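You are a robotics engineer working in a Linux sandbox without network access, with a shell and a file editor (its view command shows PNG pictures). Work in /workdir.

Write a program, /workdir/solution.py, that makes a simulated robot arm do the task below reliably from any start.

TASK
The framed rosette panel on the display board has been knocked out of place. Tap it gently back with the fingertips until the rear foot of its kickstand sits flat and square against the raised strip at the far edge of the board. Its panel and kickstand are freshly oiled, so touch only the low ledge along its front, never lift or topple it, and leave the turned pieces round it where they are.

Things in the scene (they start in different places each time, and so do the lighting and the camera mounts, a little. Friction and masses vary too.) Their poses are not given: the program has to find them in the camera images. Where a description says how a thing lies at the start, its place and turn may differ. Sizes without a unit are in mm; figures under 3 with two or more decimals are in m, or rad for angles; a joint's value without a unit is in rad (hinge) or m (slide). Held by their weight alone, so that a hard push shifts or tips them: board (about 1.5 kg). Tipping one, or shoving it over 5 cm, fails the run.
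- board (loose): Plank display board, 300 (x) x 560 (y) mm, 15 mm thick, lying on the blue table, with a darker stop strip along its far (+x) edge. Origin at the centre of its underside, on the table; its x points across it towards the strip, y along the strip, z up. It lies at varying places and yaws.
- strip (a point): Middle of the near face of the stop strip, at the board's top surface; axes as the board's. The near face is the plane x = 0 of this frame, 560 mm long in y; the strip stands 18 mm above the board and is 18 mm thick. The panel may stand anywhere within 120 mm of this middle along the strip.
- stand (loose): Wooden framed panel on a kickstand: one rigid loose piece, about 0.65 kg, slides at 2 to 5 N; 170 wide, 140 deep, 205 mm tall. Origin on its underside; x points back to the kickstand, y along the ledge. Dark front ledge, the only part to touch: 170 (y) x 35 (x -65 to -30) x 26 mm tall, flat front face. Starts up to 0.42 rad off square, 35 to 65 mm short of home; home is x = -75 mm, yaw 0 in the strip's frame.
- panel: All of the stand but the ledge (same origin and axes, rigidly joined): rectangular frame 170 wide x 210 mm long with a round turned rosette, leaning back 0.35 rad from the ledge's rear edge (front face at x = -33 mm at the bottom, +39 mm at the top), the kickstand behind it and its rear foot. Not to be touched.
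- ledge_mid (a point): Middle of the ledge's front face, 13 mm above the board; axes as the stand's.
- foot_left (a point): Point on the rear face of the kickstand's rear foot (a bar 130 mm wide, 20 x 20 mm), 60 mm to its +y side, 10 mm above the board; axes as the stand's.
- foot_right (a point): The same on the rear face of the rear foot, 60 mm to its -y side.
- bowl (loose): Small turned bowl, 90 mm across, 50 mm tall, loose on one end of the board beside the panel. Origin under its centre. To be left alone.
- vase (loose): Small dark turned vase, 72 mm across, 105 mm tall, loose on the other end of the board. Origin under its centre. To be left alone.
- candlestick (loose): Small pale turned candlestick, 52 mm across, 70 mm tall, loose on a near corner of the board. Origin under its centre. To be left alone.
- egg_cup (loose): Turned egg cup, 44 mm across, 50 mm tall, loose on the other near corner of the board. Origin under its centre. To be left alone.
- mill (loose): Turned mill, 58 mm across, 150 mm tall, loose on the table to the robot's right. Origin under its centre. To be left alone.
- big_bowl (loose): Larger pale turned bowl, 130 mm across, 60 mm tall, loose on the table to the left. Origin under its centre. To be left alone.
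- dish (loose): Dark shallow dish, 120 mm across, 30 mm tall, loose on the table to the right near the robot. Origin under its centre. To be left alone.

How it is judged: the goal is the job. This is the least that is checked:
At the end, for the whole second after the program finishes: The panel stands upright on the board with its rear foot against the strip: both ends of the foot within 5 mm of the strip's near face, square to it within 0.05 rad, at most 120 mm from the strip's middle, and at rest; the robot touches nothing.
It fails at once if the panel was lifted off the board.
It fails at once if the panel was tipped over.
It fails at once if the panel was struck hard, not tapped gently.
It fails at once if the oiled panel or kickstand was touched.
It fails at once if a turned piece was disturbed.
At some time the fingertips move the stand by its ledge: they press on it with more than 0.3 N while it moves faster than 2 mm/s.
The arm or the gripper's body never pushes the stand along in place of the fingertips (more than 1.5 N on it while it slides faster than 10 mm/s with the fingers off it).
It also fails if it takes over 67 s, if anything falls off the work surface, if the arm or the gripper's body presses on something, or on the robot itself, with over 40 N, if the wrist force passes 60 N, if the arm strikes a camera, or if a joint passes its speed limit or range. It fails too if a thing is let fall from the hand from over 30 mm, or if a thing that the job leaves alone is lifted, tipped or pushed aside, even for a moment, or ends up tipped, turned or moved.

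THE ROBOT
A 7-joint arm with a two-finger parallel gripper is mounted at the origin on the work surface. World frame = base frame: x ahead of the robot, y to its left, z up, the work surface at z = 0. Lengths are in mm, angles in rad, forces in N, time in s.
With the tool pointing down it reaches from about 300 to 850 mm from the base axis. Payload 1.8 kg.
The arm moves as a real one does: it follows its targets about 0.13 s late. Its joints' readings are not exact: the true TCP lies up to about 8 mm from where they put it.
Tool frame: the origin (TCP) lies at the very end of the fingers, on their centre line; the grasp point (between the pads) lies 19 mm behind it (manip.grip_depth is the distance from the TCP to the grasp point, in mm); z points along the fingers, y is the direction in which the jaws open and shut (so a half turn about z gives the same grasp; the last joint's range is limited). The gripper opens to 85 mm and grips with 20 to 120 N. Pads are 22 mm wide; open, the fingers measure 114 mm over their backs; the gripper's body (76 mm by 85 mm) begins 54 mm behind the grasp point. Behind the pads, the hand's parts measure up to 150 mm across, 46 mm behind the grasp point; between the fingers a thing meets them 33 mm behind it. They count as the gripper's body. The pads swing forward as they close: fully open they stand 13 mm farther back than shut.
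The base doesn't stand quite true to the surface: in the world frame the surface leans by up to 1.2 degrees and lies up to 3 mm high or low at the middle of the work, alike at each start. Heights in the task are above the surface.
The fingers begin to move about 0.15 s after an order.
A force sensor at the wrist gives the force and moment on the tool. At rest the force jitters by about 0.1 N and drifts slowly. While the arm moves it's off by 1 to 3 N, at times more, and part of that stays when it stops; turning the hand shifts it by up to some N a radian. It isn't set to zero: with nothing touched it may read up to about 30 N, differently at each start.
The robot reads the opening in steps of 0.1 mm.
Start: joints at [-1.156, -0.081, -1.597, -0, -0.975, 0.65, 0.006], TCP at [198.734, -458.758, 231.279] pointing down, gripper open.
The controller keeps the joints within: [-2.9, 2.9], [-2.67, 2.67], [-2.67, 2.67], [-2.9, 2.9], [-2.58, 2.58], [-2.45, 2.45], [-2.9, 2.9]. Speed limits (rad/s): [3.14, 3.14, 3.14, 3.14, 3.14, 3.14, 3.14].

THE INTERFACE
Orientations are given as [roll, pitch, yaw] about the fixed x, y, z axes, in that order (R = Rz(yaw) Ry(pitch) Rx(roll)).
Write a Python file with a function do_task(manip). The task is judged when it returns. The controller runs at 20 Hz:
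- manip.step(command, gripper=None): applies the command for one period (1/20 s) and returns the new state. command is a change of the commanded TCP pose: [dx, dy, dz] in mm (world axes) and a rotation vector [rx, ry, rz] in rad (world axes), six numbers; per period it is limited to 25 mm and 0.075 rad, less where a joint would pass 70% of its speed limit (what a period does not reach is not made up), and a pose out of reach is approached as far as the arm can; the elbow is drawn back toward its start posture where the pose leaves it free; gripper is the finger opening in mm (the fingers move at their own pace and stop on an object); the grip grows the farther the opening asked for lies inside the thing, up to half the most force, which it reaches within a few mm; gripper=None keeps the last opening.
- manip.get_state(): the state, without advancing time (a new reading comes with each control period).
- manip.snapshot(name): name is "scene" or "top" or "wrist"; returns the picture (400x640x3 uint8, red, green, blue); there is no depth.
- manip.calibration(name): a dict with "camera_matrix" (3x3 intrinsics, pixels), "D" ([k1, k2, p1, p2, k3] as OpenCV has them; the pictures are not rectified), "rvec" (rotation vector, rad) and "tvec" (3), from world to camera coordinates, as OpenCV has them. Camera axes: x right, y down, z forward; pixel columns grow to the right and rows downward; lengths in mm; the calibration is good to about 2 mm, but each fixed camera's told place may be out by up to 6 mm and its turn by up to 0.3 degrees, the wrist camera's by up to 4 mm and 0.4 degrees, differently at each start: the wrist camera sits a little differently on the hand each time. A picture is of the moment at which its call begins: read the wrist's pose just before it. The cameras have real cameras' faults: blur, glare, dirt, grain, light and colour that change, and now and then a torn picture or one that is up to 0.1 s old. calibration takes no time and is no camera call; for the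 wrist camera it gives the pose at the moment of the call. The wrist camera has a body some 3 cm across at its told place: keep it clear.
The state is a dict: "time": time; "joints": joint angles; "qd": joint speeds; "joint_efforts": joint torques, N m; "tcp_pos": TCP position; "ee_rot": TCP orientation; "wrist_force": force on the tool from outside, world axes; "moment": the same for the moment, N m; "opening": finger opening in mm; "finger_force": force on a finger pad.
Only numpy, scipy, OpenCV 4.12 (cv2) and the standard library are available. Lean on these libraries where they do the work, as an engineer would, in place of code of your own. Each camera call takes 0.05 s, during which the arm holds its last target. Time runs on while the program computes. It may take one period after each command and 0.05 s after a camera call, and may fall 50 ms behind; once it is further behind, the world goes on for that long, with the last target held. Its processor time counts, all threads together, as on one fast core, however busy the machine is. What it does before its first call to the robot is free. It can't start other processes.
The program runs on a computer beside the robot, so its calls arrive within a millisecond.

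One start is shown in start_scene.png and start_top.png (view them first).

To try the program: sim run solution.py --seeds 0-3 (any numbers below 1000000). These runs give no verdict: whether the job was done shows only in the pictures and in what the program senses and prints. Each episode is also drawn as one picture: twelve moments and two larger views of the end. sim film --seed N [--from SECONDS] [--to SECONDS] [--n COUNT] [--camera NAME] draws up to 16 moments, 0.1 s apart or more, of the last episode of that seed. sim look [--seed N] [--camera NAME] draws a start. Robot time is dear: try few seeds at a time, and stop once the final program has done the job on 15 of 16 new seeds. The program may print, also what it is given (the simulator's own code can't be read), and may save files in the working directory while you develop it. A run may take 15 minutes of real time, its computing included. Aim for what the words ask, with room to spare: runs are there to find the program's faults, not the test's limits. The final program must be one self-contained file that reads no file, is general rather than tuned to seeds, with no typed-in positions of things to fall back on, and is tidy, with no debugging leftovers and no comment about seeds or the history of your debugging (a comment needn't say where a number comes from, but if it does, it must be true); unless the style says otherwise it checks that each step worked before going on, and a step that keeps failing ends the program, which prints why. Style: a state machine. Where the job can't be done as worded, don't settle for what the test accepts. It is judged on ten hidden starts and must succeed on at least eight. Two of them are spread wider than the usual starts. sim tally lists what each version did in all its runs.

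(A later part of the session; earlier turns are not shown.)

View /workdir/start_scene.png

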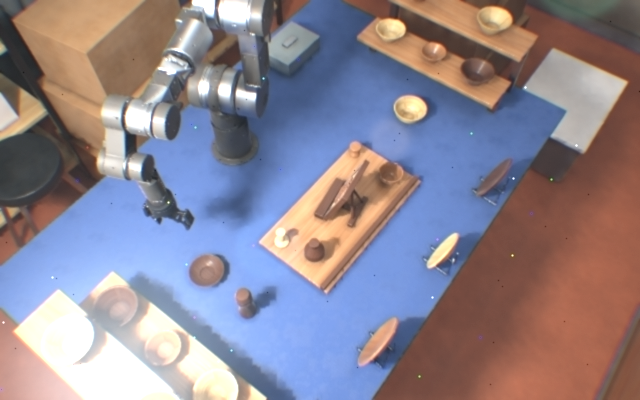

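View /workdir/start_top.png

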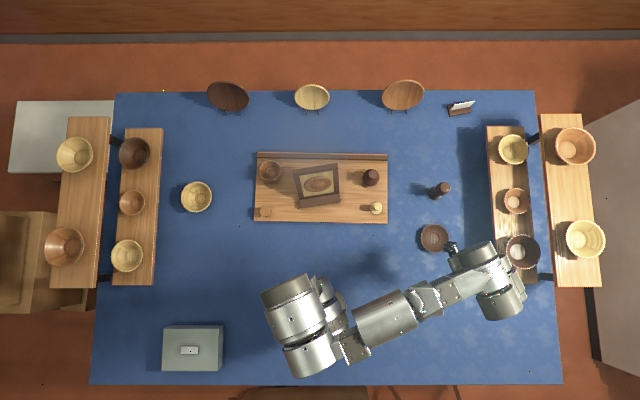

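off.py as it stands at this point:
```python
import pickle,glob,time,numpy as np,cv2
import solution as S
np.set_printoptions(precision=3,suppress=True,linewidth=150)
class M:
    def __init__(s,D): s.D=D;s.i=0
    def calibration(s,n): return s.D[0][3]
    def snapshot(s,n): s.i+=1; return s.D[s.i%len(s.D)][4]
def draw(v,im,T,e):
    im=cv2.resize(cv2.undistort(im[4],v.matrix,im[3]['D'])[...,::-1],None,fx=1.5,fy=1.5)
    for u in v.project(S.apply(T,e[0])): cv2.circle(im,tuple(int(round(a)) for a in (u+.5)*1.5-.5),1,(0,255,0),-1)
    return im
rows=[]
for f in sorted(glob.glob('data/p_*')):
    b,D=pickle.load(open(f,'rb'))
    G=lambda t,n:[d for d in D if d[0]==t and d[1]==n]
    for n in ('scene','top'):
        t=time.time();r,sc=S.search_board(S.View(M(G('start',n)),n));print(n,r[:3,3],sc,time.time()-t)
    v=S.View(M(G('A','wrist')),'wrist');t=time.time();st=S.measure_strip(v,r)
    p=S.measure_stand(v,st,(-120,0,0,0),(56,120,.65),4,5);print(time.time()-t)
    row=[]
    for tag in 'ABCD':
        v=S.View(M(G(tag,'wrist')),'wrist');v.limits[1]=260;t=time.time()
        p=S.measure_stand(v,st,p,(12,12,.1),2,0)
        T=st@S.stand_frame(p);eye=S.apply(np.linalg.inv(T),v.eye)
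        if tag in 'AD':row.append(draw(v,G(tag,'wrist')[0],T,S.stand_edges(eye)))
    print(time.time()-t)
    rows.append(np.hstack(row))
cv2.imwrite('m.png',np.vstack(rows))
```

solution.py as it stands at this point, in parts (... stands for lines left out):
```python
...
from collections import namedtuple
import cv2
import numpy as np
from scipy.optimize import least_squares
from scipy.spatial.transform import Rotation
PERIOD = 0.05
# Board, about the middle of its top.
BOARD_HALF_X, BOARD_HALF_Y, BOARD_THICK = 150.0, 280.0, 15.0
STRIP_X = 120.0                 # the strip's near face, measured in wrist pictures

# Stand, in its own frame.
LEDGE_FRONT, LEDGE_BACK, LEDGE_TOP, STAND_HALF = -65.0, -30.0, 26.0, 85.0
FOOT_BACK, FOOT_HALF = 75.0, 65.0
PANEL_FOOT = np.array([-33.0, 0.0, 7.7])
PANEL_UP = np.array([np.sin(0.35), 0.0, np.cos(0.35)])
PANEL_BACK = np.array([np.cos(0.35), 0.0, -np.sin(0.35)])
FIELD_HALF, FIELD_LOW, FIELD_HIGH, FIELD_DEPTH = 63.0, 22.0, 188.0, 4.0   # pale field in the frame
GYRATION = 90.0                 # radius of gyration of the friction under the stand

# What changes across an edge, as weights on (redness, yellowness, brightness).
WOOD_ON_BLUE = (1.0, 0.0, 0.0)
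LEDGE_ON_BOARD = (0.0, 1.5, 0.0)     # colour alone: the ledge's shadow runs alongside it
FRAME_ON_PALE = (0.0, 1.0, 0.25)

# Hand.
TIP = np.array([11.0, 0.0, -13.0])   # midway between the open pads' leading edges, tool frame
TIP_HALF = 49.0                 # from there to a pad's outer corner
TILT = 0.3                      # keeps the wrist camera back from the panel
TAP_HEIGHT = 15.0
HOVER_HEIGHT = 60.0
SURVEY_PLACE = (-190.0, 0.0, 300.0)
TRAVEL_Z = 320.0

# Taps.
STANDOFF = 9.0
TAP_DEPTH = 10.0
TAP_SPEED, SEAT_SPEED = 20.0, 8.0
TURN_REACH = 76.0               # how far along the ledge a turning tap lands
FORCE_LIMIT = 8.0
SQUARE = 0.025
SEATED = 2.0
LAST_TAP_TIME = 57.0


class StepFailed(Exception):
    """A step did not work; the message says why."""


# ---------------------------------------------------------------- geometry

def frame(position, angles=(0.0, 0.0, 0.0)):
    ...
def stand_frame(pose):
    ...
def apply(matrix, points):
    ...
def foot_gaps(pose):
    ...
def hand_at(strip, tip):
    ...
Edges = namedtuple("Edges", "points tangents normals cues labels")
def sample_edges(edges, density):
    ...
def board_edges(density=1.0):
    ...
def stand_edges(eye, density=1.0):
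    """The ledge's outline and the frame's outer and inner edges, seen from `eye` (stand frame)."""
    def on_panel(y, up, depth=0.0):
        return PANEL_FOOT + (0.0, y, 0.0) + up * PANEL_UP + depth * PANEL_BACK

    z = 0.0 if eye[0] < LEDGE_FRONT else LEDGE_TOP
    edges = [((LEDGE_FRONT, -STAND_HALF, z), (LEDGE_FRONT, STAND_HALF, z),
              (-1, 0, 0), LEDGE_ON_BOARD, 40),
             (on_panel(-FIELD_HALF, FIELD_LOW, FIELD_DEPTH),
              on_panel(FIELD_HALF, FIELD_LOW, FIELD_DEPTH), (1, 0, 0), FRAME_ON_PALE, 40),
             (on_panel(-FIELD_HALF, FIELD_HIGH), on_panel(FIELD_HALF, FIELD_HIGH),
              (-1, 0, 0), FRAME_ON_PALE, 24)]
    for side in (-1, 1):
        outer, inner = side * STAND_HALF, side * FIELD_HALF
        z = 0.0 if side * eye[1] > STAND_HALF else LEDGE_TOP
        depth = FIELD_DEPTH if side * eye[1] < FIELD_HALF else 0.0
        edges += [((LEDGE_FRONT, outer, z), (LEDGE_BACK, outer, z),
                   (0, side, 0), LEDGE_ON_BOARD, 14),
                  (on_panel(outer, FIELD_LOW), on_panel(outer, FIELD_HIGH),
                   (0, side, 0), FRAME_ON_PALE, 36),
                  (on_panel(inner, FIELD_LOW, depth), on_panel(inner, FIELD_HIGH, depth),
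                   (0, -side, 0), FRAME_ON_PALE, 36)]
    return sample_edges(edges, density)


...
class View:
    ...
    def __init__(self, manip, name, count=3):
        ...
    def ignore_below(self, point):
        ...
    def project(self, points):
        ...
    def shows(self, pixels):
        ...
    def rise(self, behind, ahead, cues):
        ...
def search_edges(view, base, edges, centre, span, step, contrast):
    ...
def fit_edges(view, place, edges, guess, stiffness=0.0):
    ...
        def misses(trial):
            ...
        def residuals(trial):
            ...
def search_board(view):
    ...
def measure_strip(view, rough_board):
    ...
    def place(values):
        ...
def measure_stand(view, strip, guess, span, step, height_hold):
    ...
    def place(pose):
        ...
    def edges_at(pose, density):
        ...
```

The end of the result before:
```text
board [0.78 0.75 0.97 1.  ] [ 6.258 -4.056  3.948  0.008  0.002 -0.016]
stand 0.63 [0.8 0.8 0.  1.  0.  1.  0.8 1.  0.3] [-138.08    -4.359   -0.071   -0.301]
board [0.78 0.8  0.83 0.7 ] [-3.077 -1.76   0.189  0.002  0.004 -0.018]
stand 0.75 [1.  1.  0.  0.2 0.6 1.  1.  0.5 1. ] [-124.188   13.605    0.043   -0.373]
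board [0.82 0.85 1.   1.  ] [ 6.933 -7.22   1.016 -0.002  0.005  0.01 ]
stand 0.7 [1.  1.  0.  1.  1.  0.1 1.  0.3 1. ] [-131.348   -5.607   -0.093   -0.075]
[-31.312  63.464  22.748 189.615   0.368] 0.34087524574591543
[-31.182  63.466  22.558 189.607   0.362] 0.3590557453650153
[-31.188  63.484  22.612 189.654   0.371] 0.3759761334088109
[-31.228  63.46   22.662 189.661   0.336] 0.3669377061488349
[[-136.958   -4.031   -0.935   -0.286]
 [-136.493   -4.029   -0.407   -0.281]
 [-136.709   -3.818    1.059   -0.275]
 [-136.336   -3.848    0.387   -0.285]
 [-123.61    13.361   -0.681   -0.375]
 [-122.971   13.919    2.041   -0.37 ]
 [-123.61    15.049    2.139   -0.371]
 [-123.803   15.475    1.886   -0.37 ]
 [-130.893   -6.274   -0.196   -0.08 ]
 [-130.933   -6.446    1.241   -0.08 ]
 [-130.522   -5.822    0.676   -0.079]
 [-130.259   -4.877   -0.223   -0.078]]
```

```bash
cd /workdir; python3 - <<'E'
s=open('solution.py').read()
a=s.index("PANEL_FOOT = np");b=s.index("GYRATION")
s=s[:a]+'''PANEL_UP = np.array([np.sin(0.35), 0.0, np.cos(0.35)])
PANEL_BASE = np.array([-31.2, 0.0, 7.7])                 # on its front face, fitted to pictures
FIELD_HALF, FIELD_LOW, FIELD_HIGH = 63.5, 22.6, 189.6    # the pale field inside the frame, likewise
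'''+s[b:]
s=s.replace('''    def on_panel(y, up, depth=0.0):
        return PANEL_FOOT + (0.0, y, 0.0) + up * PANEL_UP + depth * PANEL_BACK''','''    def on_panel(y, up):
        return PANEL_BASE + (0.0, y, 0.0) + up * PANEL_UP''')
s=s.replace('''(on_panel(-FIELD_HALF, FIELD_LOW, FIELD_DEPTH),
              on_panel(FIELD_HALF, FIELD_LOW, FIELD_DEPTH), (1, 0, 0)''','''(on_panel(-FIELD_HALF, FIELD_LOW), on_panel(FIELD_HALF, FIELD_LOW),
              (1, 0, 0)''')
s=s.replace("        depth = FIELD_DEPTH if side * eye[1] < FIELD_HALF else 0.0\n","").replace("FIELD_LOW, depth)","FIELD_LOW)").replace("FIELD_HIGH, depth)","FIELD_HIGH)")
s+='''

# ---------------------------------------------------------------- motion

class Arm:
    """Straight moves of the hand, with an optional guard on the wrist force."""

    def __init__(self, manip):
        self.manip = manip
        self.hold(0.3)
        self.target = self.pose()

    def pose(self):
        state = self.manip.get_state()
        return frame(state["tcp_pos"], state["ee_rot"])

    def tips(self):
        return apply(self.pose(), TIP)

    def force(self):
        return np.array(self.manip.get_state()["wrist_force"])

    def hold(self, seconds):
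        for _ in range(round(seconds / PERIOD)):
            self.manip.step(np.zeros(6))

    def move(self, goal, speed, limit=np.inf):
        """Move to `goal`; returns False, having stopped, if the force changes by over `limit`."""
        shift = goal[:3, 3] - self.target[:3, 3]
        turn = Rotation.from_matrix(goal[:3, :3] @ self.target[:3, :3].T).as_rotvec()
        seconds = max(np.linalg.norm(shift) / speed, np.linalg.norm(turn) / TURN_RATE)
        ramp = 2 if speed < 100 else 10
        profile = np.convolve(np.ones(max(int(np.ceil(seconds / PERIOD)), 1)), np.ones(ramp))
        unloaded = self.force()
        for share in profile / profile.sum():
            self.manip.step(share * np.concatenate([shift, turn]))
            self.target[:3, 3] += share * shift
            self.target[:3, :3] = Rotation.from_rotvec(share * turn).as_matrix() @ self.target[:3, :3]
            if np.linalg.norm(self.force() - unloaded) > limit:
                return False
        return True

    def go(self, goal, speed, limit=np.inf):
        """Move to `goal` through free space, settle, and check that the hand got there."""
        if not self.move(goal, speed, limit):
            self.move(frame((0.0, 0.0, 10.0)) @ self.pose(), 50.0)
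            raise StepFailed("the hand met something on its way")
        self.hold(0.35)
        if np.linalg.norm(self.pose()[:3, 3] - goal[:3, 3]) > 3.0:
            self.target = self.pose()
            self.move(goal, 50.0)
            self.hold(0.35)
        if np.linalg.norm(self.pose()[:3, 3] - goal[:3, 3]) > 6.0:
            raise StepFailed("the arm cannot reach its place")


# ---------------------------------------------------------------- taps

Tap = namedtuple("Tap", "touch direction depth speed")


def heading(angle):
    return np.array([np.cos(angle), np.sin(angle), 0.0])


def first_touch(pose, tips_y):
    """Where the middle of the fingertips is, at `tips_y`, when one of them meets the ledge."""
    x, y, z = apply(stand_frame(pose), (LEDGE_FRONT, 0.0, TAP_HEIGHT))
    slope = np.tan(pose[3])
    return np.array([x - (tips_y - y) * slope - TIP_HALF * abs(slope), tips_y, z])


def plan_tap(pose):
    """The next tap: on the lagging end while the stand is askew, else with both fingertips."""
    yaw, side = abs(pose[3]), np.sign(pose[3])
    gaps = foot_gaps(pose)
    if yaw < SQUARE:
        middle = apply(stand_frame(pose), (LEDGE_FRONT, 0.0, 0.0))[1]
        if gaps.max() < SEAT_RANGE:
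            return Tap(first_touch(pose, middle), heading(0.0), gaps.max() + SEAT_PRESS, SEAT_SPEED)
        depth = min(TAP_DEPTH, gaps.max() - SEAT_RANGE / 2)
        return Tap(first_touch(pose, middle), heading(0.0), depth, TAP_SPEED)

    # The stand turns faster, but also drifts more towards a turned piece, the farther outwards
    # the fingertip moves; so it leads outwards only as the room before the strip runs short.
    end = apply(stand_frame(pose), (LEDGE_FRONT, side * TURN_REACH, 0.0))[1]
    urgency = np.clip(yaw / TURN_PER_MM / max(gaps.min(), 1.0), 0.0, 1.0)
    lead = PIVOT_LEAD if gaps.min() < 2.0 else FREE_LEAD * urgency
    depth = min(TAP_DEPTH, max(yaw / TURN_PER_MM, gaps.min() - SEAT_RANGE))
    if gaps.max() < TAP_DEPTH:
        depth = min(depth, gaps.max())
    speed = TAP_SPEED if gaps.min() > depth or gaps.max() > 2 * depth else 1.5 * SEAT_SPEED
    return Tap(first_touch(pose, end - side * TIP_HALF), heading(side * (yaw + lead)), depth, speed)


# ---------------------------------------------------------------- state machine

class Job:
    """Each state is a method that returns the next state, or None when the job is done."""

    def __init__(self, manip):
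        self.manip = manip
        self.arm = Arm(manip)
        self.rough_board = None
        self.strip = None       # the strip's frame in the world
        self.stand = None       # the stand's pose in that frame
        self.tip_error = 0.0    # how far the fingertips fall short of where the camera puts them
        self.idle_taps = 0
        self.rounds = 0

    def run(self):
        state, failures = self.find_board, 0
        while state is not None:
            try:
                state, failures = state(), 0
            except StepFailed as reason:
                failures += 1
                print(f"{state.__name__}: {reason}")
                if failures == ATTEMPTS:
                    print(f"Giving up: {state.__name__} failed {ATTEMPTS} times.")
                    self.leave_ledge()
                    return

    def now(self):
        return self.manip.get_state()["time"]

    def tips(self):
        """The middle of the fingertips in the strip's frame."""
        return apply(np.linalg.inv(self.strip), self.arm.tips())

    def wrist_view(self):
        view = View(self.manip, "wrist")
        return view

    def look_closely(self, guess, span, height_hold):
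        view = View(self.manip, "wrist")
        view.ignore_below(self.arm.tips())
        return measure_stand(view, self.strip, guess, span, 2.0, height_hold)

    def leave_ledge(self):
        """If the hand is down by the ledge, draw it back and up."""
        if self.strip is not None and self.tips()[2] < HOVER_HEIGHT + 20.0:
            self.arm.move(hand_at(self.strip, self.tips() + (-20.0, 0.0, 15.0)), 60.0)
            self.arm.move(hand_at(self.strip, self.tips() * (1, 1, 0) + (-20.0, 0.0, 150.0)), 200.0)

    def find_board(self):
        self.rough_board, score = max((search_board(View(self.manip, name))
                                       for name in ("top", "scene")), key=lambda found: found[1])
        if score < 0.5:
            raise StepFailed("neither fixed camera shows the board")
        return self.rise

    def rise(self):
        goal = self.arm.target.copy()
        goal[2, 3] = TRAVEL_Z
        self.arm.move(goal, 200.0)
        return self.survey

    def survey(self):
        """Measure the strip and the stand together from above."""
        self.arm.go(hand_at(self.rough_board, SURVEY_PLACE), 300.0)
        view = View(self.manip, "wrist")
        self.strip = measure_strip(view, self.rough_board)
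        self.stand = measure_stand(view, self.strip, (-125.0, 0.0, 0.0, 0.0),
                                   (60.0, 120.0, 0.7), 4.0, height_hold=5.0)
        gaps = foot_gaps(self.stand)
        print(f"{self.now():.1f} s: foot {gaps[0]:.1f} and {gaps[1]:.1f} mm from the strip, "
              f"{self.stand[3]:.3f} rad off square, {self.stand[1]:.0f} mm from its middle")
        if gaps.max() < HOME_GAP and abs(self.stand[3]) < SQUARE:
            print("The panel is home.")
            return None
        if self.rounds == ROUNDS or self.now() > LAST_ROUND_TIME:
            print("Giving up: the panel is not home and the tries or the time are used up.")
            return None
        self.rounds += 1
        return self.approach

    def approach(self):
        """Hover before the ledge, and shift the strip's frame to agree with the nearer view."""
        touch = plan_tap(self.stand).touch
        self.arm.go(hand_at(self.strip, (touch[0] - 22.0, touch[1], HOVER_HEIGHT)), 200.0)
        seen = self.look_closely(self.stand, (12.0, 12.0, 0.05), height_hold=0.3)
        self.strip = self.strip @ frame(seen[:3] - self.stand[:3])
        self.stand[3] = seen[3]
        return self.descend

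    def descend(self):
        touch = plan_tap(self.stand).touch
        self.arm.go(hand_at(self.strip, touch - (STANDOFF + 6.0, 0.0, 0.0)), 50.0, FORCE_LIMIT)
        self.stand = self.look_closely(self.stand, (6.0, 6.0, 0.03), height_hold=1.0)
        self.idle_taps = 0
        return self.tap

    def tap(self):
        """One short stroke into the ledge and back off it."""
        tap = plan_tap(self.stand)
        touch = tap.touch + (self.tip_error, 0.0, 0.0)
        start = hand_at(self.strip, touch - STANDOFF * tap.direction)
        self.arm.move(start, 60.0)
        self.arm.hold(0.15)
        end = touch + tap.depth * tap.direction
        free = self.arm.move(hand_at(self.strip, end), tap.speed, FORCE_LIMIT)
        if free:
            self.arm.hold(0.15)
        reached = self.tips()
        self.arm.move(hand_at(self.strip, reached * (1, 1, 0) + (0.0, 0.0, touch[2])
                              - STANDOFF * tap.direction), 50.0)
        self.arm.hold(0.3)
        self.last = tap, reached, free
        return self.review

    def review(self):
        """See what the tap did."""
        tap, reached, free = self.last
        before = self.stand
        self.stand = self.look_closely(before + (4.0, 0.0, 0.0, 0.0), (10.0, 10.0, 0.12), height_hold=3.0)
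        gaps = foot_gaps(self.stand)
        moved = np.abs(gaps - foot_gaps(before)).max()
        shortfall = reached[0] - first_touch(self.stand, reached[1])[0]
        print(f"  t={self.now():.1f} depth {tap.depth:.1f} dir {tap.direction[1]:.2f} free {free} gaps {gaps.round(1)} short {shortfall:.1f} z {reached[2]-self.stand[2]:.1f}")
        if free and (moved > 1.0 or shortfall > self.tip_error) and tap.speed > SEAT_SPEED:
            self.tip_error = np.clip((self.tip_error + shortfall) / 2, -6.0, 6.0)
        self.idle_taps = self.idle_taps + 1 if moved < 0.7 else 0
        seated = tap.speed == SEAT_SPEED and not free
        if seated or self.idle_taps == ATTEMPTS or self.now() > LAST_TAP_TIME:
            return self.withdraw
        return self.tap

    def withdraw(self):
        self.leave_ledge()
        return self.survey


def do_task(manip):
    Job(manip).run()
'''
s=s.replace('''    def wrist_view(self):
        view = View(self.manip, "wrist")
        return view

''','')
a=s.index("SURVEY_PLACE =");b=s.index("class StepFailed")
s=s[:a]+'''SURVEY_PLACE = (-70.0, 0.0, 300.0)   # of the fingertips, about the middle of the board's top
TRAVEL_Z = 320.0
TURN_RATE = 0.7

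# Taps.
STANDOFF = 8.0
TAP_DEPTH = 10.0
TAP_SPEED, SEAT_SPEED = 20.0, 7.0
FORCE_LIMIT = 7.5
TURN_REACH = 76.0               # how far along the ledge a turning tap lands
TURN_PER_MM = 0.006
FREE_LEAD, PIVOT_LEAD = 0.35, 0.6
SQUARE = 0.025
SEAT_RANGE, SEAT_PRESS = 5.0, 3.0
HOME_GAP = 2.5

# Patience.
ATTEMPTS, ROUNDS = 3, 3
LAST_ROUND_TIME, LAST_TAP_TIME = 50.0, 57.0


'''+s[b:]
s=s.replace("GYRATION = 90.0                 # radius of gyration of the friction under the stand\n","")
open('solution.py','w').write(s)
E
cat > rec.py <<'E'

import pickle as _p
np.set_printoptions(precision=3,suppress=True,linewidth=150)
class _Rec:
    def __init__(s,m): s.m=m;s.steps=[];s.shots=[]
    def step(s,c,g=None):
        st=s.m.step(c,g);s.steps.append((np.array(c),st));return st
    def get_state(s): return s.m.get_state()
    def calibration(s,n): return s.m.calibration(n)
    def snapshot(s,n):
        st=s.m.get_state();c=s.m.calibration(n);im=s.m.snapshot(n);s.shots.append(('',n,st,c,im));return im
_orig=do_task
def do_task(m):
    r=_Rec(m)
    try: _orig(r)
    finally:
        f=r.steps[0][1]['wrist_force'];name='data/r_%d_%d_%d.pkl'%tuple(np.round(f*10));print(name)
        _p.dump((r.steps,r.shots),open(name,'wb'))
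E
cat solution.py rec.py > dev.py; python3 off.py | grep stand; sim run dev.py --seeds 2
```

```text
stand 0.99 [1.  1.  1.  1.  0.9 1.  0.9 1.  1. ] [-136.958   -4.099   -0.19    -0.287]
stand 1.0 [1. 1. 1. 1. 1. 1. 1. 1. 1.] [-136.804   -3.991   -1.794   -0.284]
stand 0.92 [0.6 1.  0.  1.  1.  1.  0.9 1.  1. ] [-136.329   -4.16    -0.266   -0.28 ]
stand 0.87 [0.6 1.  0.  0.9 1.  1.  0.9 1.  1. ] [-136.517   -3.918    1.204   -0.275]
stand 0.74 [0.2 1.  0.  1.  1.  1.  0.9 0.  0. ] [-136.244   -3.878    0.604   -0.284]
stand 0.9 [0.9 1.  1.  0.2 0.7 1.  1.  1.  1. ] [-123.459   13.498   -0.089   -0.377]
stand 0.89 [0.9 1.  1.  0.1 0.7 1.  1.  1.  1. ] [-123.42    13.371   -1.377   -0.375]
stand 0.92 [1.  1.  0.  0.1 1.  1.  0.9 1.  0.9] [-122.826   13.852    2.383   -0.37 ]
stand 0.91 [1.  1.  0.  0.1 1.  1.  1.  1.  1. ] [-123.426   14.932    2.18    -0.372]
stand 0.85 [0.9 1.  0.  0.  1.  1.  1.  0.  0. ] [-123.628   15.527    1.905   -0.369]
stand 0.99 [1.  1.  1.  0.9 1.  1.  1.  1.  1. ] [-130.8     -6.28    -0.066   -0.081]
stand 0.99 [1.  1.  1.  0.9 1.  1.  1.  1.  1. ] [-130.77    -6.27    -0.412   -0.081]
stand 0.99 [1.  1.  0.  0.9 1.  1.  0.9 1.  1. ] [-130.763   -6.422    1.332   -0.079]
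stand 0.93 [0.8 1.  0.  1.  1.  1.  0.9 0.9 1. ] [-130.293   -5.803    0.699   -0.078]
stand 0.98 [1.  1.  0.  1.  0.7 1.  0.9 0.  1. ] [-130.148   -4.903   -0.073   -0.078]
seed 2: ran (34.48 s, 1.93 s of it while the program computed)
  peaks (forces smoothed over 0.04 s; joint_speed as a share of its limit): {'wrist_N': 10.46, 'joint_speed': 0.24}
  printed:
    board [0.87 0.8  0.87 0.72] [-2.994 -2.116  0.086  0.002  0.004 -0.018]
    stand 0.87 [1.  1.  1.  0.  0.4 1.  1.  1.  1. ] [-123.352   13.477   -0.117   -0.374]
    6.3 s: foot 29.8 and 77.3 mm from the strip, -0.374 rad off square, 13 mm from its middle
    stand 0.57 [0.  1.  0.  0.4 1.  0.1 1.  0.  1. ] [-124.128   15.186    1.281   -0.37 ]
    stand 0.69 [0.6 1.  0.  0.1 1.  0.  1.  0.  0. ] [-123.885   14.174   -0.148   -0.368]
    stand 0.69 [0.6 1.  0.  0.  1.  0.  1.  0.  1. ] [-121.031   13.389    0.257   -0.322]
      t=12.1 depth 10.0 dir -0.66 free True gaps [29.3 70.5] short 3.5 z 14.5
    stand 0.72 [0.7 1.  0.  0.  1.  0.  1.  0.  1. ] [-117.133   12.118    0.377   -0.264]
      t=14.2 depth 10.0 dir -0.62 free True gaps [27.8 61.7] short 3.0 z 14.6
    stand 0.66 [0.5 1.  0.  0.  1.  0.  0.9 0.  1. ] [-113.059   11.492    0.244   -0.201]
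      t=16.3 depth 10.0 dir -0.58 free True gaps [26.6 52.6] short 3.2 z 14.9
    stand 0.66 [0.5 1.  0.  0.  1.  0.  1.  0.  1. ] [-108.775   11.699    0.109   -0.132]
      t=18.4 depth 10.0 dir -0.52 free True gaps [25.9 43. ] short 3.1 z 14.9
    stand 0.69 [0.6 0.9 0.  0.6 0.2 1.  0.  0.  0. ] [-104.37    13.766    0.682   -0.062]
      t=20.5 depth 10.0 dir -0.42 free True gaps [25.5 33.5] short 3.3 z 14.1
    stand 0.87 [0.  1.  0.  0.9 0.7 0.8 0.  0.  0. ] [-98.262  15.594   0.754  -0.006]
      t=22.6 depth 10.0 dir -0.20 free True gaps [22.9 23.6] short 3.0 z 14.5
    stand 0.83 [0.  1.  0.  0.9 0.  1.  0.9 0.  1. ] [-87.404  13.943  -0.844  -0.003]
      t=25.0 depth 10.0 dir 0.00 free True gaps [12.2 12.6] short 2.6 z 16.3
    stand 0.83 [0.  1.  0.  0.8 0.  1.  1.  0.  1. ] [-76.726  13.455  -1.102  -0.004]
      t=27.0 depth 10.0 dir 0.00 free True gaps [1.5 2. ] short 2.5 z 14.8
    stand 0.83 [0.  1.  0.  1.  0.  1.  0.8 0.  1. ] [-74.916  13.246  -1.21   -0.002]
      t=29.6 depth 5.0 dir 0.00 free False gaps [-0.2  0. ] short 2.5 z 14.8
    board [0.87 0.82 0.5  0.7 ] [-2.66  -2.013  0.583  0.001  0.004 -0.018]
    stand 0.92 [1.  1.  0.7 0.6 0.9 1.  1.  0.9 0.9] [-74.995  10.436  -0.156  -0.002]
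    33.1 s: foot -0.2 and 0.1 mm from the strip, -0.002 rad off square, 10 mm from its middle
    The panel is home.
    data/r_-6_-31_-155.pkl
seed 2 drawn, picture: /workdir/pics/film_5_2.png
1 run
```

View /workdir/pics/film_5_2.png

```bash
cd /workdir; cat > plot.py <<'E'
import sys,pickle,numpy as np,cv2
st,sh=pickle.load(open(sys.argv[1],'rb'))
t=np.array([s['time'] for c,s in st]);F=np.array([s['wrist_force'] for c,s in st]);P=np.array([s['tcp_pos'] for c,s in st]);C=np.cumsum([c[:3] for c,s in st],0)
k=(P[:,2]<35);t,F,P,C=t[k],F[k],P[k],C[k];F=F-F[3];C=C-C[8]+P[8]
im=np.full((800,1900,3),255,'u1');X=(t-t[0])/(t[-1]-t[0])*1880+10
for v in range(-12,6,2): cv2.line(im,(0,130-v*22),(1900,130-v*22),(220,220,220));cv2.putText(im,str(v),(0,130-v*22),0,.4,(0,0,0))
pl=lambda y,c:cv2.polylines(im,[np.c_[X,y].astype('i4')],False,c,1,cv2.LINE_AA)
for i,c in enumerate([(0,0,255),(0,160,0),(255,0,0)]): pl(130-F[:,i]*22,c);pl(790-(P[:,i]-P[:,i].min())*4,c)
pl(790-(C[:,0]-P[:,0].min())*4,(0,0,0))
cv2.imwrite('m.png',im)
w=[s[4] for s in sh if s[1]=='wrist'][::3];w=[w[i] for i in np.linspace(0,len(w)-1,9).round().astype(int)]
cv2.imwrite('m2.png',np.vstack([np.hstack(w[i:i+3]) for i in (0,3,6)])[...,::-1])
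if len(sys.argv)>2:
  for i in range(len(t)-45,len(t)): print(round(t[i],2),round(C[i,0],2),P[i].round(2),F[i].round(1))
E
python3 plot.py data/r_-6_-31_-155.pkl 1
```

View /workdir/m.png

View /workdir/m2.png

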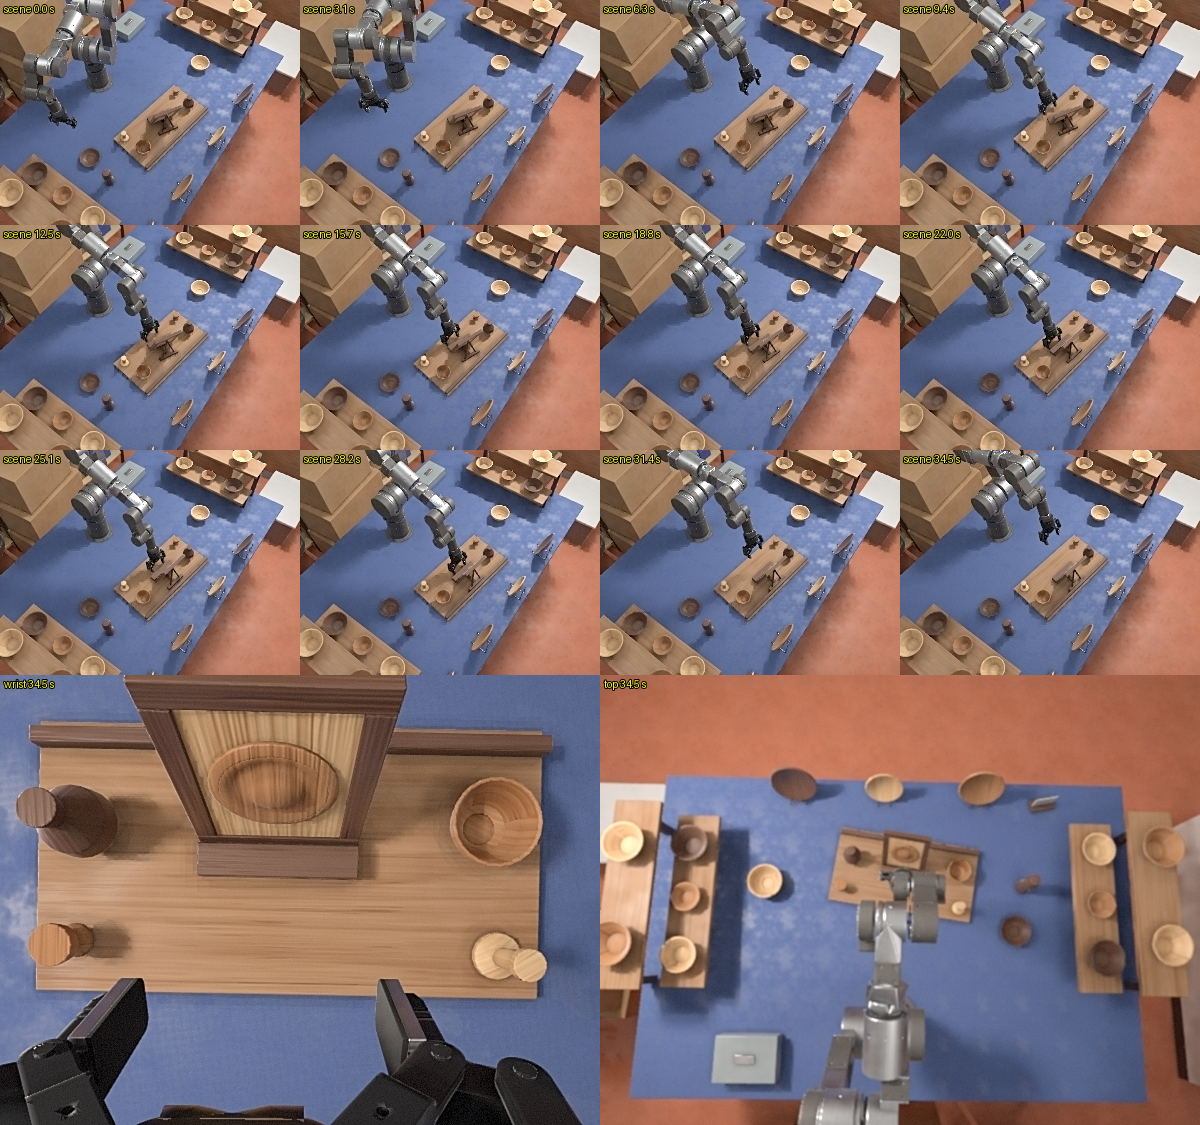

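```text
27.99 529.43 [528.33 -20.33  14.22] [-0.3 -0.2 -0.7]
28.04 529.77 [528.85 -20.61  14.3 ] [-0.4 -0.7 -0.9]
28.09 530.11 [529.48 -20.83  14.44] [-0.6 -0.2 -0.8]
28.14 530.44 [530.07 -21.07  14.57] [-0.5 -0.6 -0.7]
28.19 530.78 [530.56 -21.29  14.65] [-0.5 -0.4 -0.6]
28.24 531.12 [530.98 -21.47  14.7 ] [-0.3 -0.4 -0.6]
28.29 531.45 [531.39 -21.64  14.74] [-0.6 -0.6 -0.6]
28.34 531.79 [531.79 -21.78  14.77] [-0.5 -0.6 -0.3]
28.39 532.13 [532.18 -21.9   14.8 ] [-0.4 -0.4 -0.4]
28.44 532.46 [532.57 -22.01  14.83] [-0.3 -0.3 -0.8]
28.49 532.8 [532.73 -22.08  14.79] [-1.1  0.2 -0.4]
28.54 533.14 [532.77 -22.11  14.7 ] [-1.6  0.3  0.7]
28.59 533.47 [532.81 -22.13  14.67] [-2.7  0.6  1.7]
28.64 533.81 [532.92 -22.18  14.64] [-3.   0.5  2.4]
28.69 534.15 [533.41 -22.34  14.65] [-2.5  0.2  1.8]
28.74 534.48 [533.89 -22.44  14.65] [-2.6  0.2  1.8]
28.79 534.82 [534.31 -22.52  14.65] [-2.9  0.3  1.9]
28.84 535.16 [534.46 -22.57  14.6 ] [-4.1  0.5  3.6]
28.89 535.49 [534.48 -22.58  14.57] [-5.3  1.   4.5]
28.94 535.83 [534.52 -22.62  14.54] [-6.6  1.4  6.1]
28.99 534.68 [534.54 -22.64  14.52] [-7.3  1.5  7.4]
29.04 532.37 [534.56 -22.69  14.52] [-7.6  1.4  7.3]
29.09 530.06 [534.55 -22.67  14.52] [-7.4  1.1  6.6]
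29.14 527.75 [534.5  -22.8   14.79] [-3.8  0.1 -0.7]
29.19 526.59 [534.39 -22.83  15.27] [-1.2 -0.7 -1.4]
29.24 526.59 [534.34 -22.78  16.32] [-0.6 -1.   0. ]
29.29 526.59 [533.57 -22.7   17.01] [-0.6 -0.4 -0.5]
29.34 526.59 [532.   -22.82  16.83] [-0.2 -0.3 -0.5]
29.39 526.59 [530.61 -22.83  16.28] [-0.2 -0.7 -0.5]
29.44 526.59 [529.76 -22.84  15.85] [-0.5 -0.4 -0.3]
29.49 526.59 [529.31 -22.78  15.61] [-0.1 -0.6 -0.5]
29.69 525.47 [528.28 -21.73  15.19] [-0.5 -0.3 -0.7]
29.74 523.23 [527.94 -21.57  15.23] [-0.3 -0.3 -0.7]
29.79 520.99 [526.67 -21.34  15.7 ] [-0.2 -0.7 -1.4]
29.84 518.75 [524.61 -20.96  16.96] [-0.9 -0.8 -1.8]
29.89 516.51 [522.7  -20.53  19.  ] [-1.2 -0.8 -1.2]
29.94 514.27 [521.   -20.12  21.41] [-0.9 -1.4 -1.4]
29.99 512.03 [519.23 -19.71  23.78] [-0.5 -1.4 -1. ]
30.04 509.79 [517.23 -19.34  25.92] [-0.2 -1.  -0.9]
30.09 508.67 [515.07 -18.99  27.88] [-0.2 -1.1 -1.5]
30.14 508.57 [512.79 -18.66  29.61] [-1.4 -0.1 -0.2]
30.19 508.37 [511.3  -18.45  30.93] [-1.  -0.2 -0.9]
30.24 508.07 [510.45 -18.44  31.91] [-0.3 -0.1 -0.8]
30.29 507.67 [509.6  -18.52  33.05] [ 0.  -0.2 -1.4]
30.34 507.17 [508.4  -18.6   34.63] [-0.  -0.6 -0.8]
```

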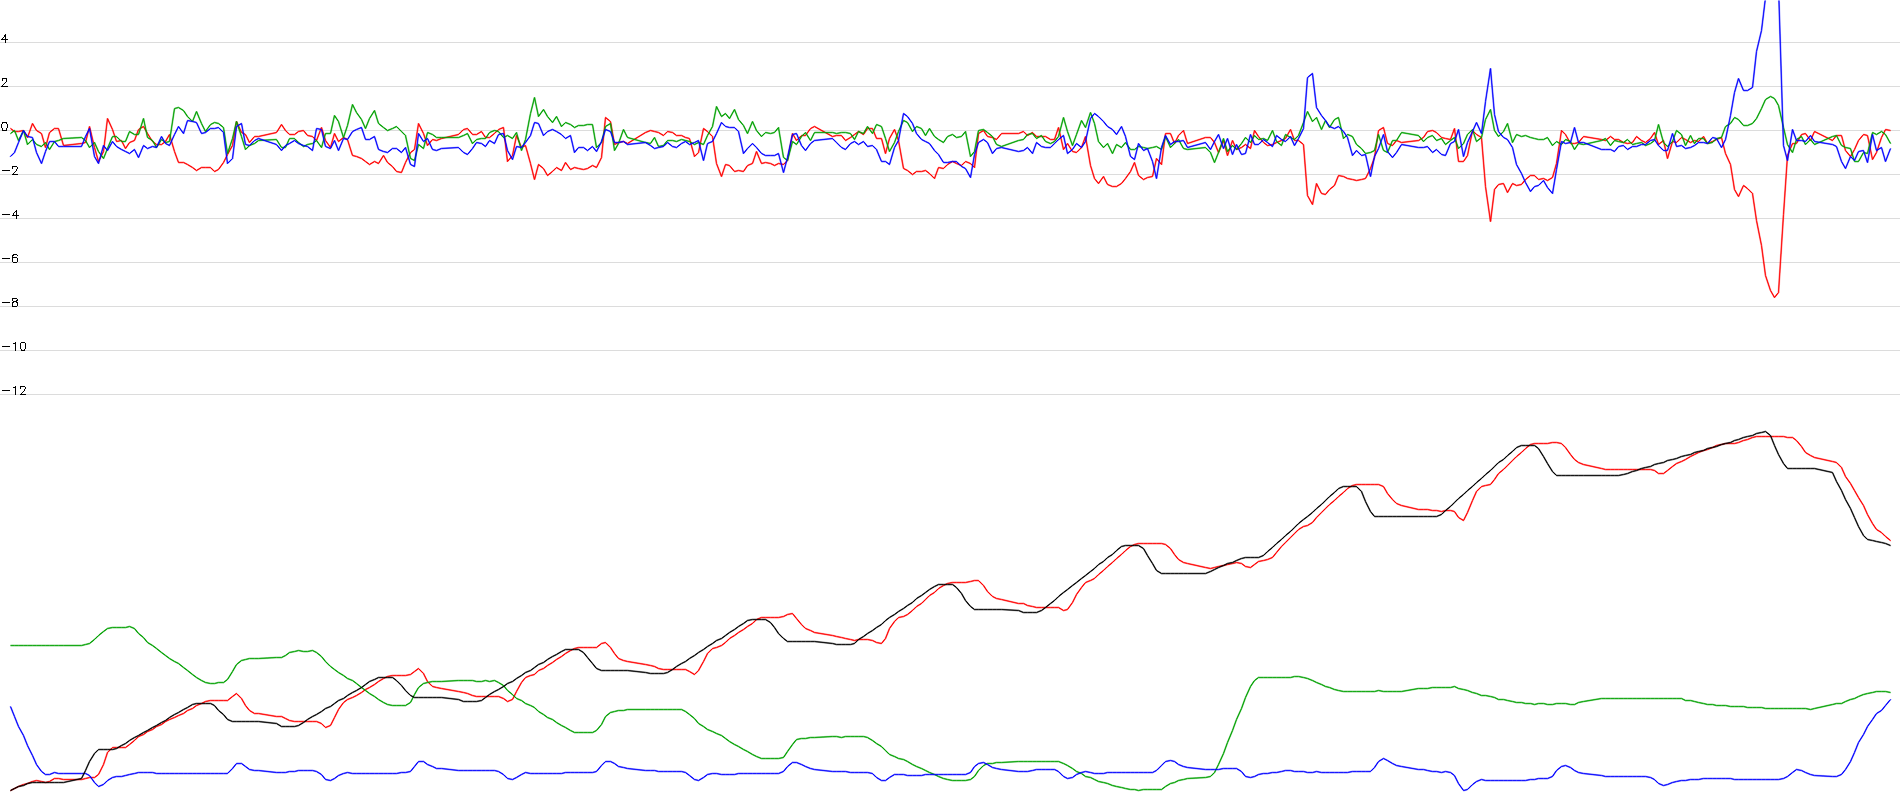

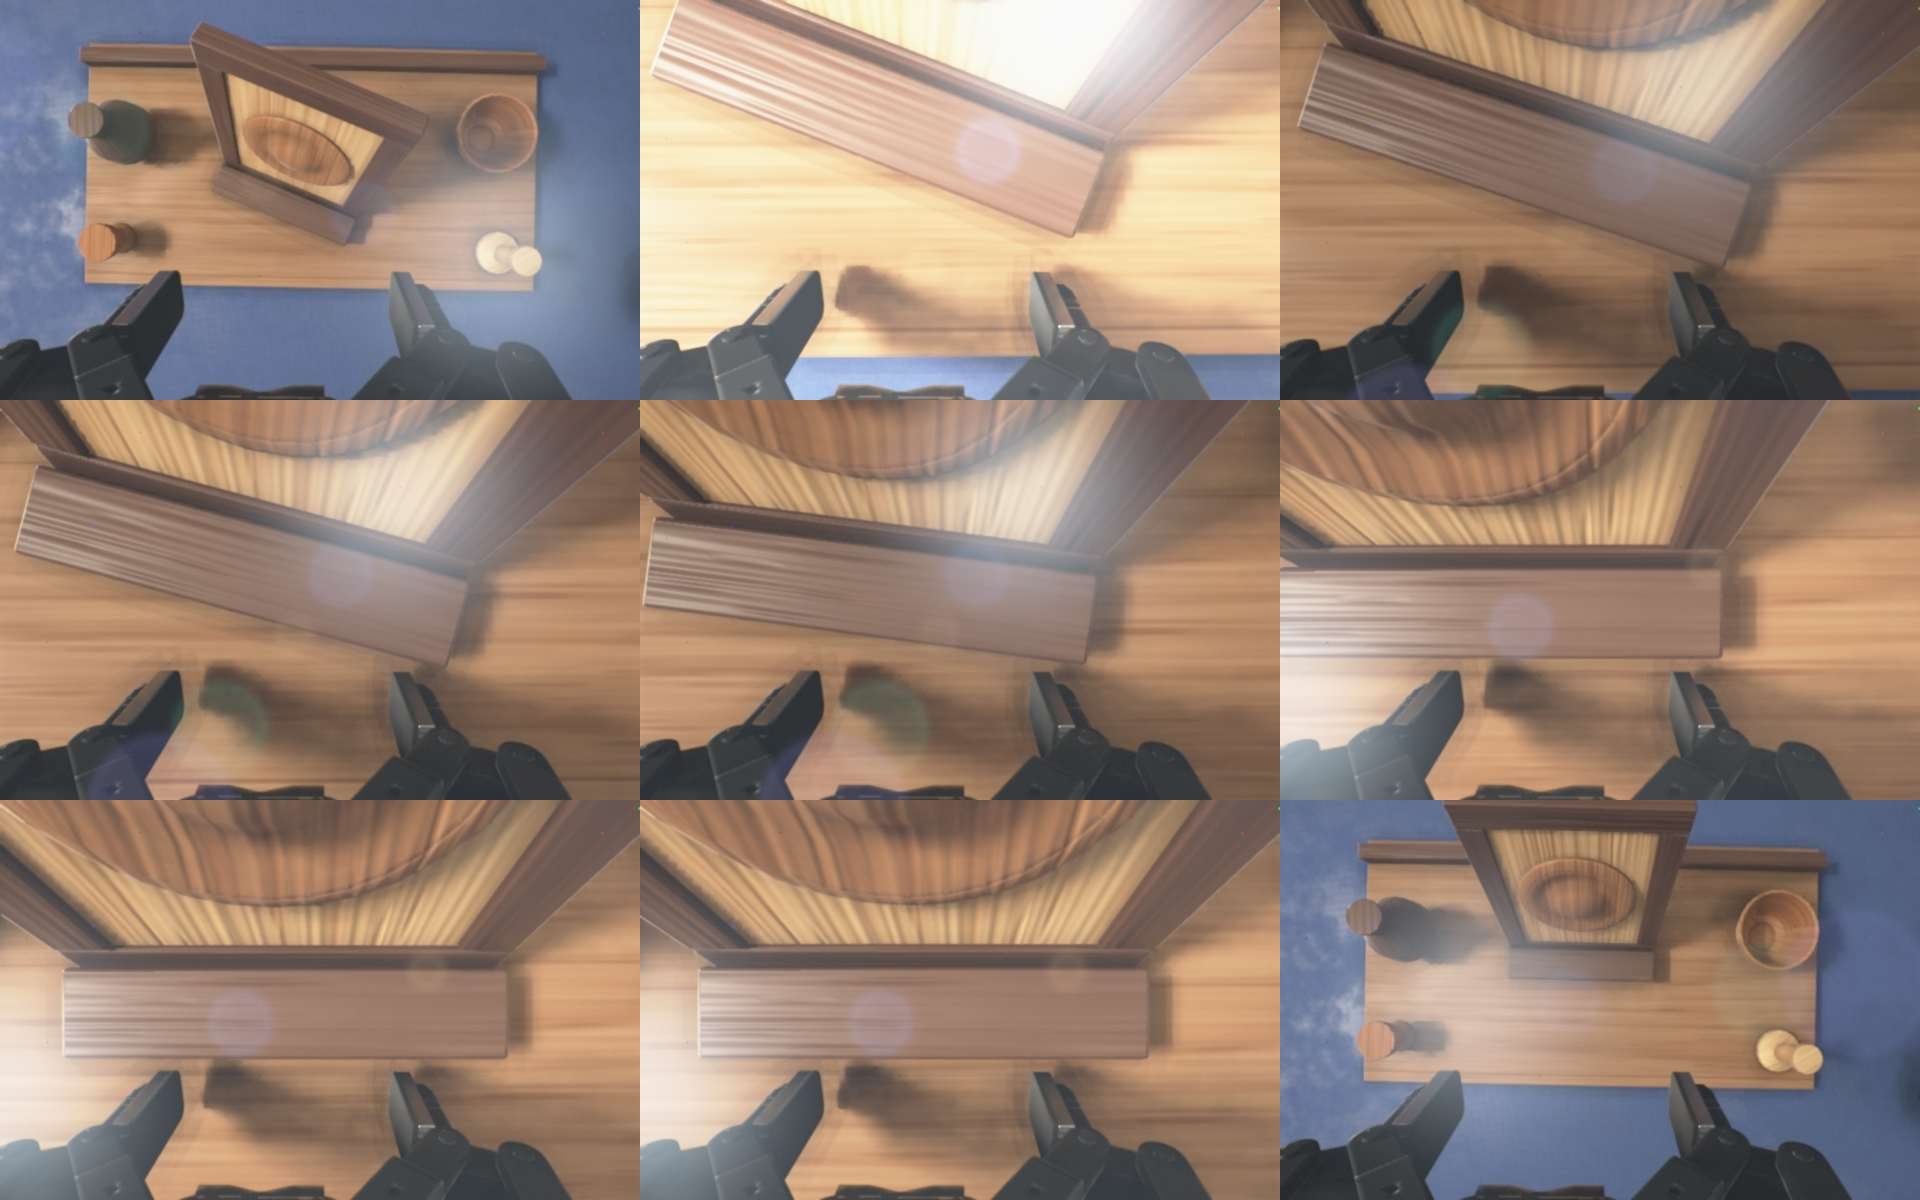

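```bash
cd /workdir; cat > cal.py <<'E'
exec(open('off.py').read().split('rows=[]')[0])
import io,contextlib
from scipy.optimize import least_squares
V=[]
def add(tag,v,st,p): V.append([tag,v,st,p.copy(),S.apply(np.linalg.inv(st@S.stand_frame(p)),v.eye)])
with contextlib.redirect_stdout(io.StringIO()):
  for f in sorted(glob.glob('data/p_*')):
    b,D=pickle.load(open(f,'rb'))
    G=lambda t,n:[d for d in D if d[0]==t and d[1]==n]
    r,sc=S.search_board(S.View(M(G('start','top')),'top'))
    v=S.View(M(G('A','wrist')),'wrist');st=S.measure_strip(v,r)
    p=S.measure_stand(v,st,(-120,0,0,0),(56,120,.65),4,5)
    for tag in 'ABC':
        v=S.View(M(G(tag,'wrist')),'wrist');v.limits[1]=260
        p=S.measure_stand(v,st,p,(12,12,.1),2,5 if tag=='A' else 0);add(tag,v,st,p)
  _,sh=pickle.load(open('data/r_-6_-31_-155.pkl','rb'))
  r,_=S.search_board(S.View(M(sh[:3]),'top'));v=S.View(M(sh[6:9]),'wrist');st=S.measure_strip(v,r);p=S.measure_stand(v,st,(-120,0,0,0),(56,120,.65),4,5)
  for i in range(9,len(sh)-3,3):
    v=S.View(M(sh[i:i+3]),'wrist');v.limits[1]=266;p=S.measure_stand(v,st,p,(14,12,.1),2,0);add('r',v,st,p)
def edges(g,eye):
    X,H,LO,HI,dS,dL,dH,OH=g[:8]
    P=lambda y,u,d=0:np.array([X,y,7.7])+u*S.PANEL_UP+d*np.array([np.cos(.35),0,-np.sin(.35)])
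    z=0 if eye[0]<-65 else 26;F=S.FRAME_ON_PALE;L=S.LEDGE_ON_BOARD
    E=[((-65,-85,z),(-65,85,z),(-1,0,0),L,40),(P(-63,LO,dL),P(63,LO,dL),(1,0,0),F,40),(P(-63,HI),P(63,HI),(-1,0,0),F,24)]
    for s in(-1,1):
        d=dS if s*eye[1]<63 else 0
        E+=[((-65,s*85,26),(-30,s*85,26),(0,s,0),L,14),(P(s*OH,25),P(s*OH,188),(0,s,0),F,36),(P(s*H,25,d),P(s*H,188,d),(0,-s,0),F,36)]
    return S.sample_edges(E,1)
n=8;x=np.r_[-31.2,63.5,22.6,189.6,0,0,0,85,np.concatenate([v[3] for v in V])]
for it in range(3):
    F=[]
    for i,(tag,v,st,_,eye) in enumerate(V):
        e=edges(x,eye);T=st@S.stand_frame(x[n+4*i:n+4+4*i]);u=v.project(S.apply(T,e.points))
        a=(v.project(S.apply(T,e.points+e.tangents))-u)[:,::-1]*(1,-1);a*=np.sign((a*(v.project(S.apply(T,e.points+e.normals))-u)).sum(1,keepdims=True));a/=np.linalg.norm(a,axis=1,keepdims=True)
        o=np.arange(-7,7,.2);L=u+o[:,None,None]*a;R=v.rise(L-a,L+a,e.cues);F.append((u+o[R.argmax(0),None]*a,a,v.shows(u)))
    cache={}
    def one(x,i):
        key=(i,x[:n].tobytes(),x[n+4*i:n+4+4*i].tobytes())
        if key not in cache:
            tag,v,st,_,eye=V[i];f,a,k=F[i]
            cache[key]=((v.project(S.apply(st@S.stand_frame(x[n+4*i:n+4+4*i]),edges(x,eye).points))-f)*a).sum(1)
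        return cache[key]
    def res(x): return np.concatenate([one(x,i)[F[i][2]] for i in range(len(V))]+[np.full(20,x[n+4*i+2]*.3) for i in range(len(V)) if V[i][0]=='A'])
    o=least_squares(res,x,loss='cauchy',f_scale=1,x_scale=np.r_[np.ones(n),np.tile([1,1,1,.01],len(V))],max_nfev=20);x=o.x;print(x[:n],np.median(abs(o.fun)))
for i,v in enumerate(V):
    l=edges(x,v[4]).labels;m=one(x,i);k=F[i][2]
    print(v[0],x[n+4*i:n+4+4*i],v[4].round(),np.array([np.median(m[k&(l==j)]) if (k&(l==j)).sum()>2 else np.nan for j in range(9)]).round(1))
E
python3 cal.py
```

```text
[-3.298e+01  6.285e+01  2.477e+01  1.928e+02  1.324e+00  1.711e+00 -2.656e+08  8.398e+01] 0.4127030615588167
[-32.511  62.857  24.637 192.116   1.113   1.388   0.001  84.113] 0.4194865224739428
[-32.173  63.062  23.213 192.234   1.778   2.334 587.117  84.211] 0.4001624280619717
A [-137.503   -3.842   -0.944   -0.287] [-33. -18. 443.] [0.3 1.1 0.1 0.3 0.6 0.9 0.1 0.3 0.3]
B [-137.53    -3.998   -0.129   -0.283] [-106.  -39.  335.] [ 3.1  0.4  nan  0.7  0.2  0.9  0.1 -0.1  0.7]
C [-137.556   -3.857    0.871   -0.279] [-116.  -43.  231.] [ 0.6  0.1  nan  0.2  0.3  0.9  0.3 -0.3  1.6]
A [-124.396   13.39    -0.225   -0.374] [-34. -38. 447.] [-0.1 -0.1 -0.2 -4.5 -0.2 -0.2 -0.9  0.  -0.1]
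B [-123.982   13.817    2.665   -0.371] [-105.  -65.  336.] [ 0.8  0.3  nan -3.  -0.3 -0.6 -0.4  0.1  0.1]
C [-124.803   14.903    2.466   -0.375] [-113.  -71.  234.] [ 2.1  0.4  nan -7.  -0.3 -0.3 -0.2  nan  0.1]
A [-131.688   -6.115    0.017   -0.081] [-50.  -1. 446.] [ 0.6  0.4  0.   0.5  0.2  0.7 -0.1  0.1  0.3]
B [-131.843   -6.379    1.446   -0.081] [-125.   -6.  336.] [1.  0.2 nan 0.9 0.2 0.7 0.2 0.2 0.9]
C [-131.349   -5.772    0.546   -0.081] [-136.   -7.  235.] [ 0.9  0.1  nan  0.6 -0.4  0.8  0.3 -1.1  0.5]
r [-125.264   15.667    1.085   -0.371] [-73. -43. 204.] [-0.2 -0.1  nan -4.2 -0.2 -0.8  0.1  nan  nan]
r [-125.78    16.665    0.981   -0.368] [-67. -39. 159.] [-0.6 -0.3  nan -6.7 -0.1 -0.5  0.4  nan  nan]
r [-122.72    15.99     0.917   -0.324] [-55. -32. 159.] [-0.2 -0.   nan -7.  -0.2 -0.4  0.2  nan  nan]
r [-119.144   14.873    1.351   -0.261] [-53. -31. 160.] [-1.1 -0.5  nan -4.8  0.  -0.7  0.5  nan -1.2]
r [-115.033   14.159    1.032   -0.201] [-50. -33. 160.] [-2.2 -0.2  nan -2.6  0.1 -0.3  0.3  nan  0.1]
r [-110.738   14.167    1.054   -0.131] [-47. -36. 156.] [-0.1 -0.   nan -1.4  0.2 -0.3  nan  nan -0.6]
r [-106.114   14.82     0.22    -0.064] [-44. -38. 156.] [ 0.1  0.1  nan -0.5  0.  -0.4  nan  nan -0.4]
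r [-100.168   16.91     0.573   -0.004] [-43. -40. 157.] [-0.1  0.1  nan -0.7  0.4 -0.1  nan  nan -0.5]
r [-89.633  15.005   1.334  -0.001] [-43. -11. 158.] [  0.4   0.3   nan -14.2   0.6   8.8   0.2  -1.    0.3]
r [-78.925  15.129   0.311  -0.004] [-43. -11. 157.] [-0.1 -0.1  nan  0.1 -0.1 -0.1  0.4 -0.6  0.1]
r [-77.243  14.193   1.291  -0.   ] [-43. -12. 156.] [ -0.2   0.    nan -14.5   0.8   8.    0.2  -1.6   0. ]
```

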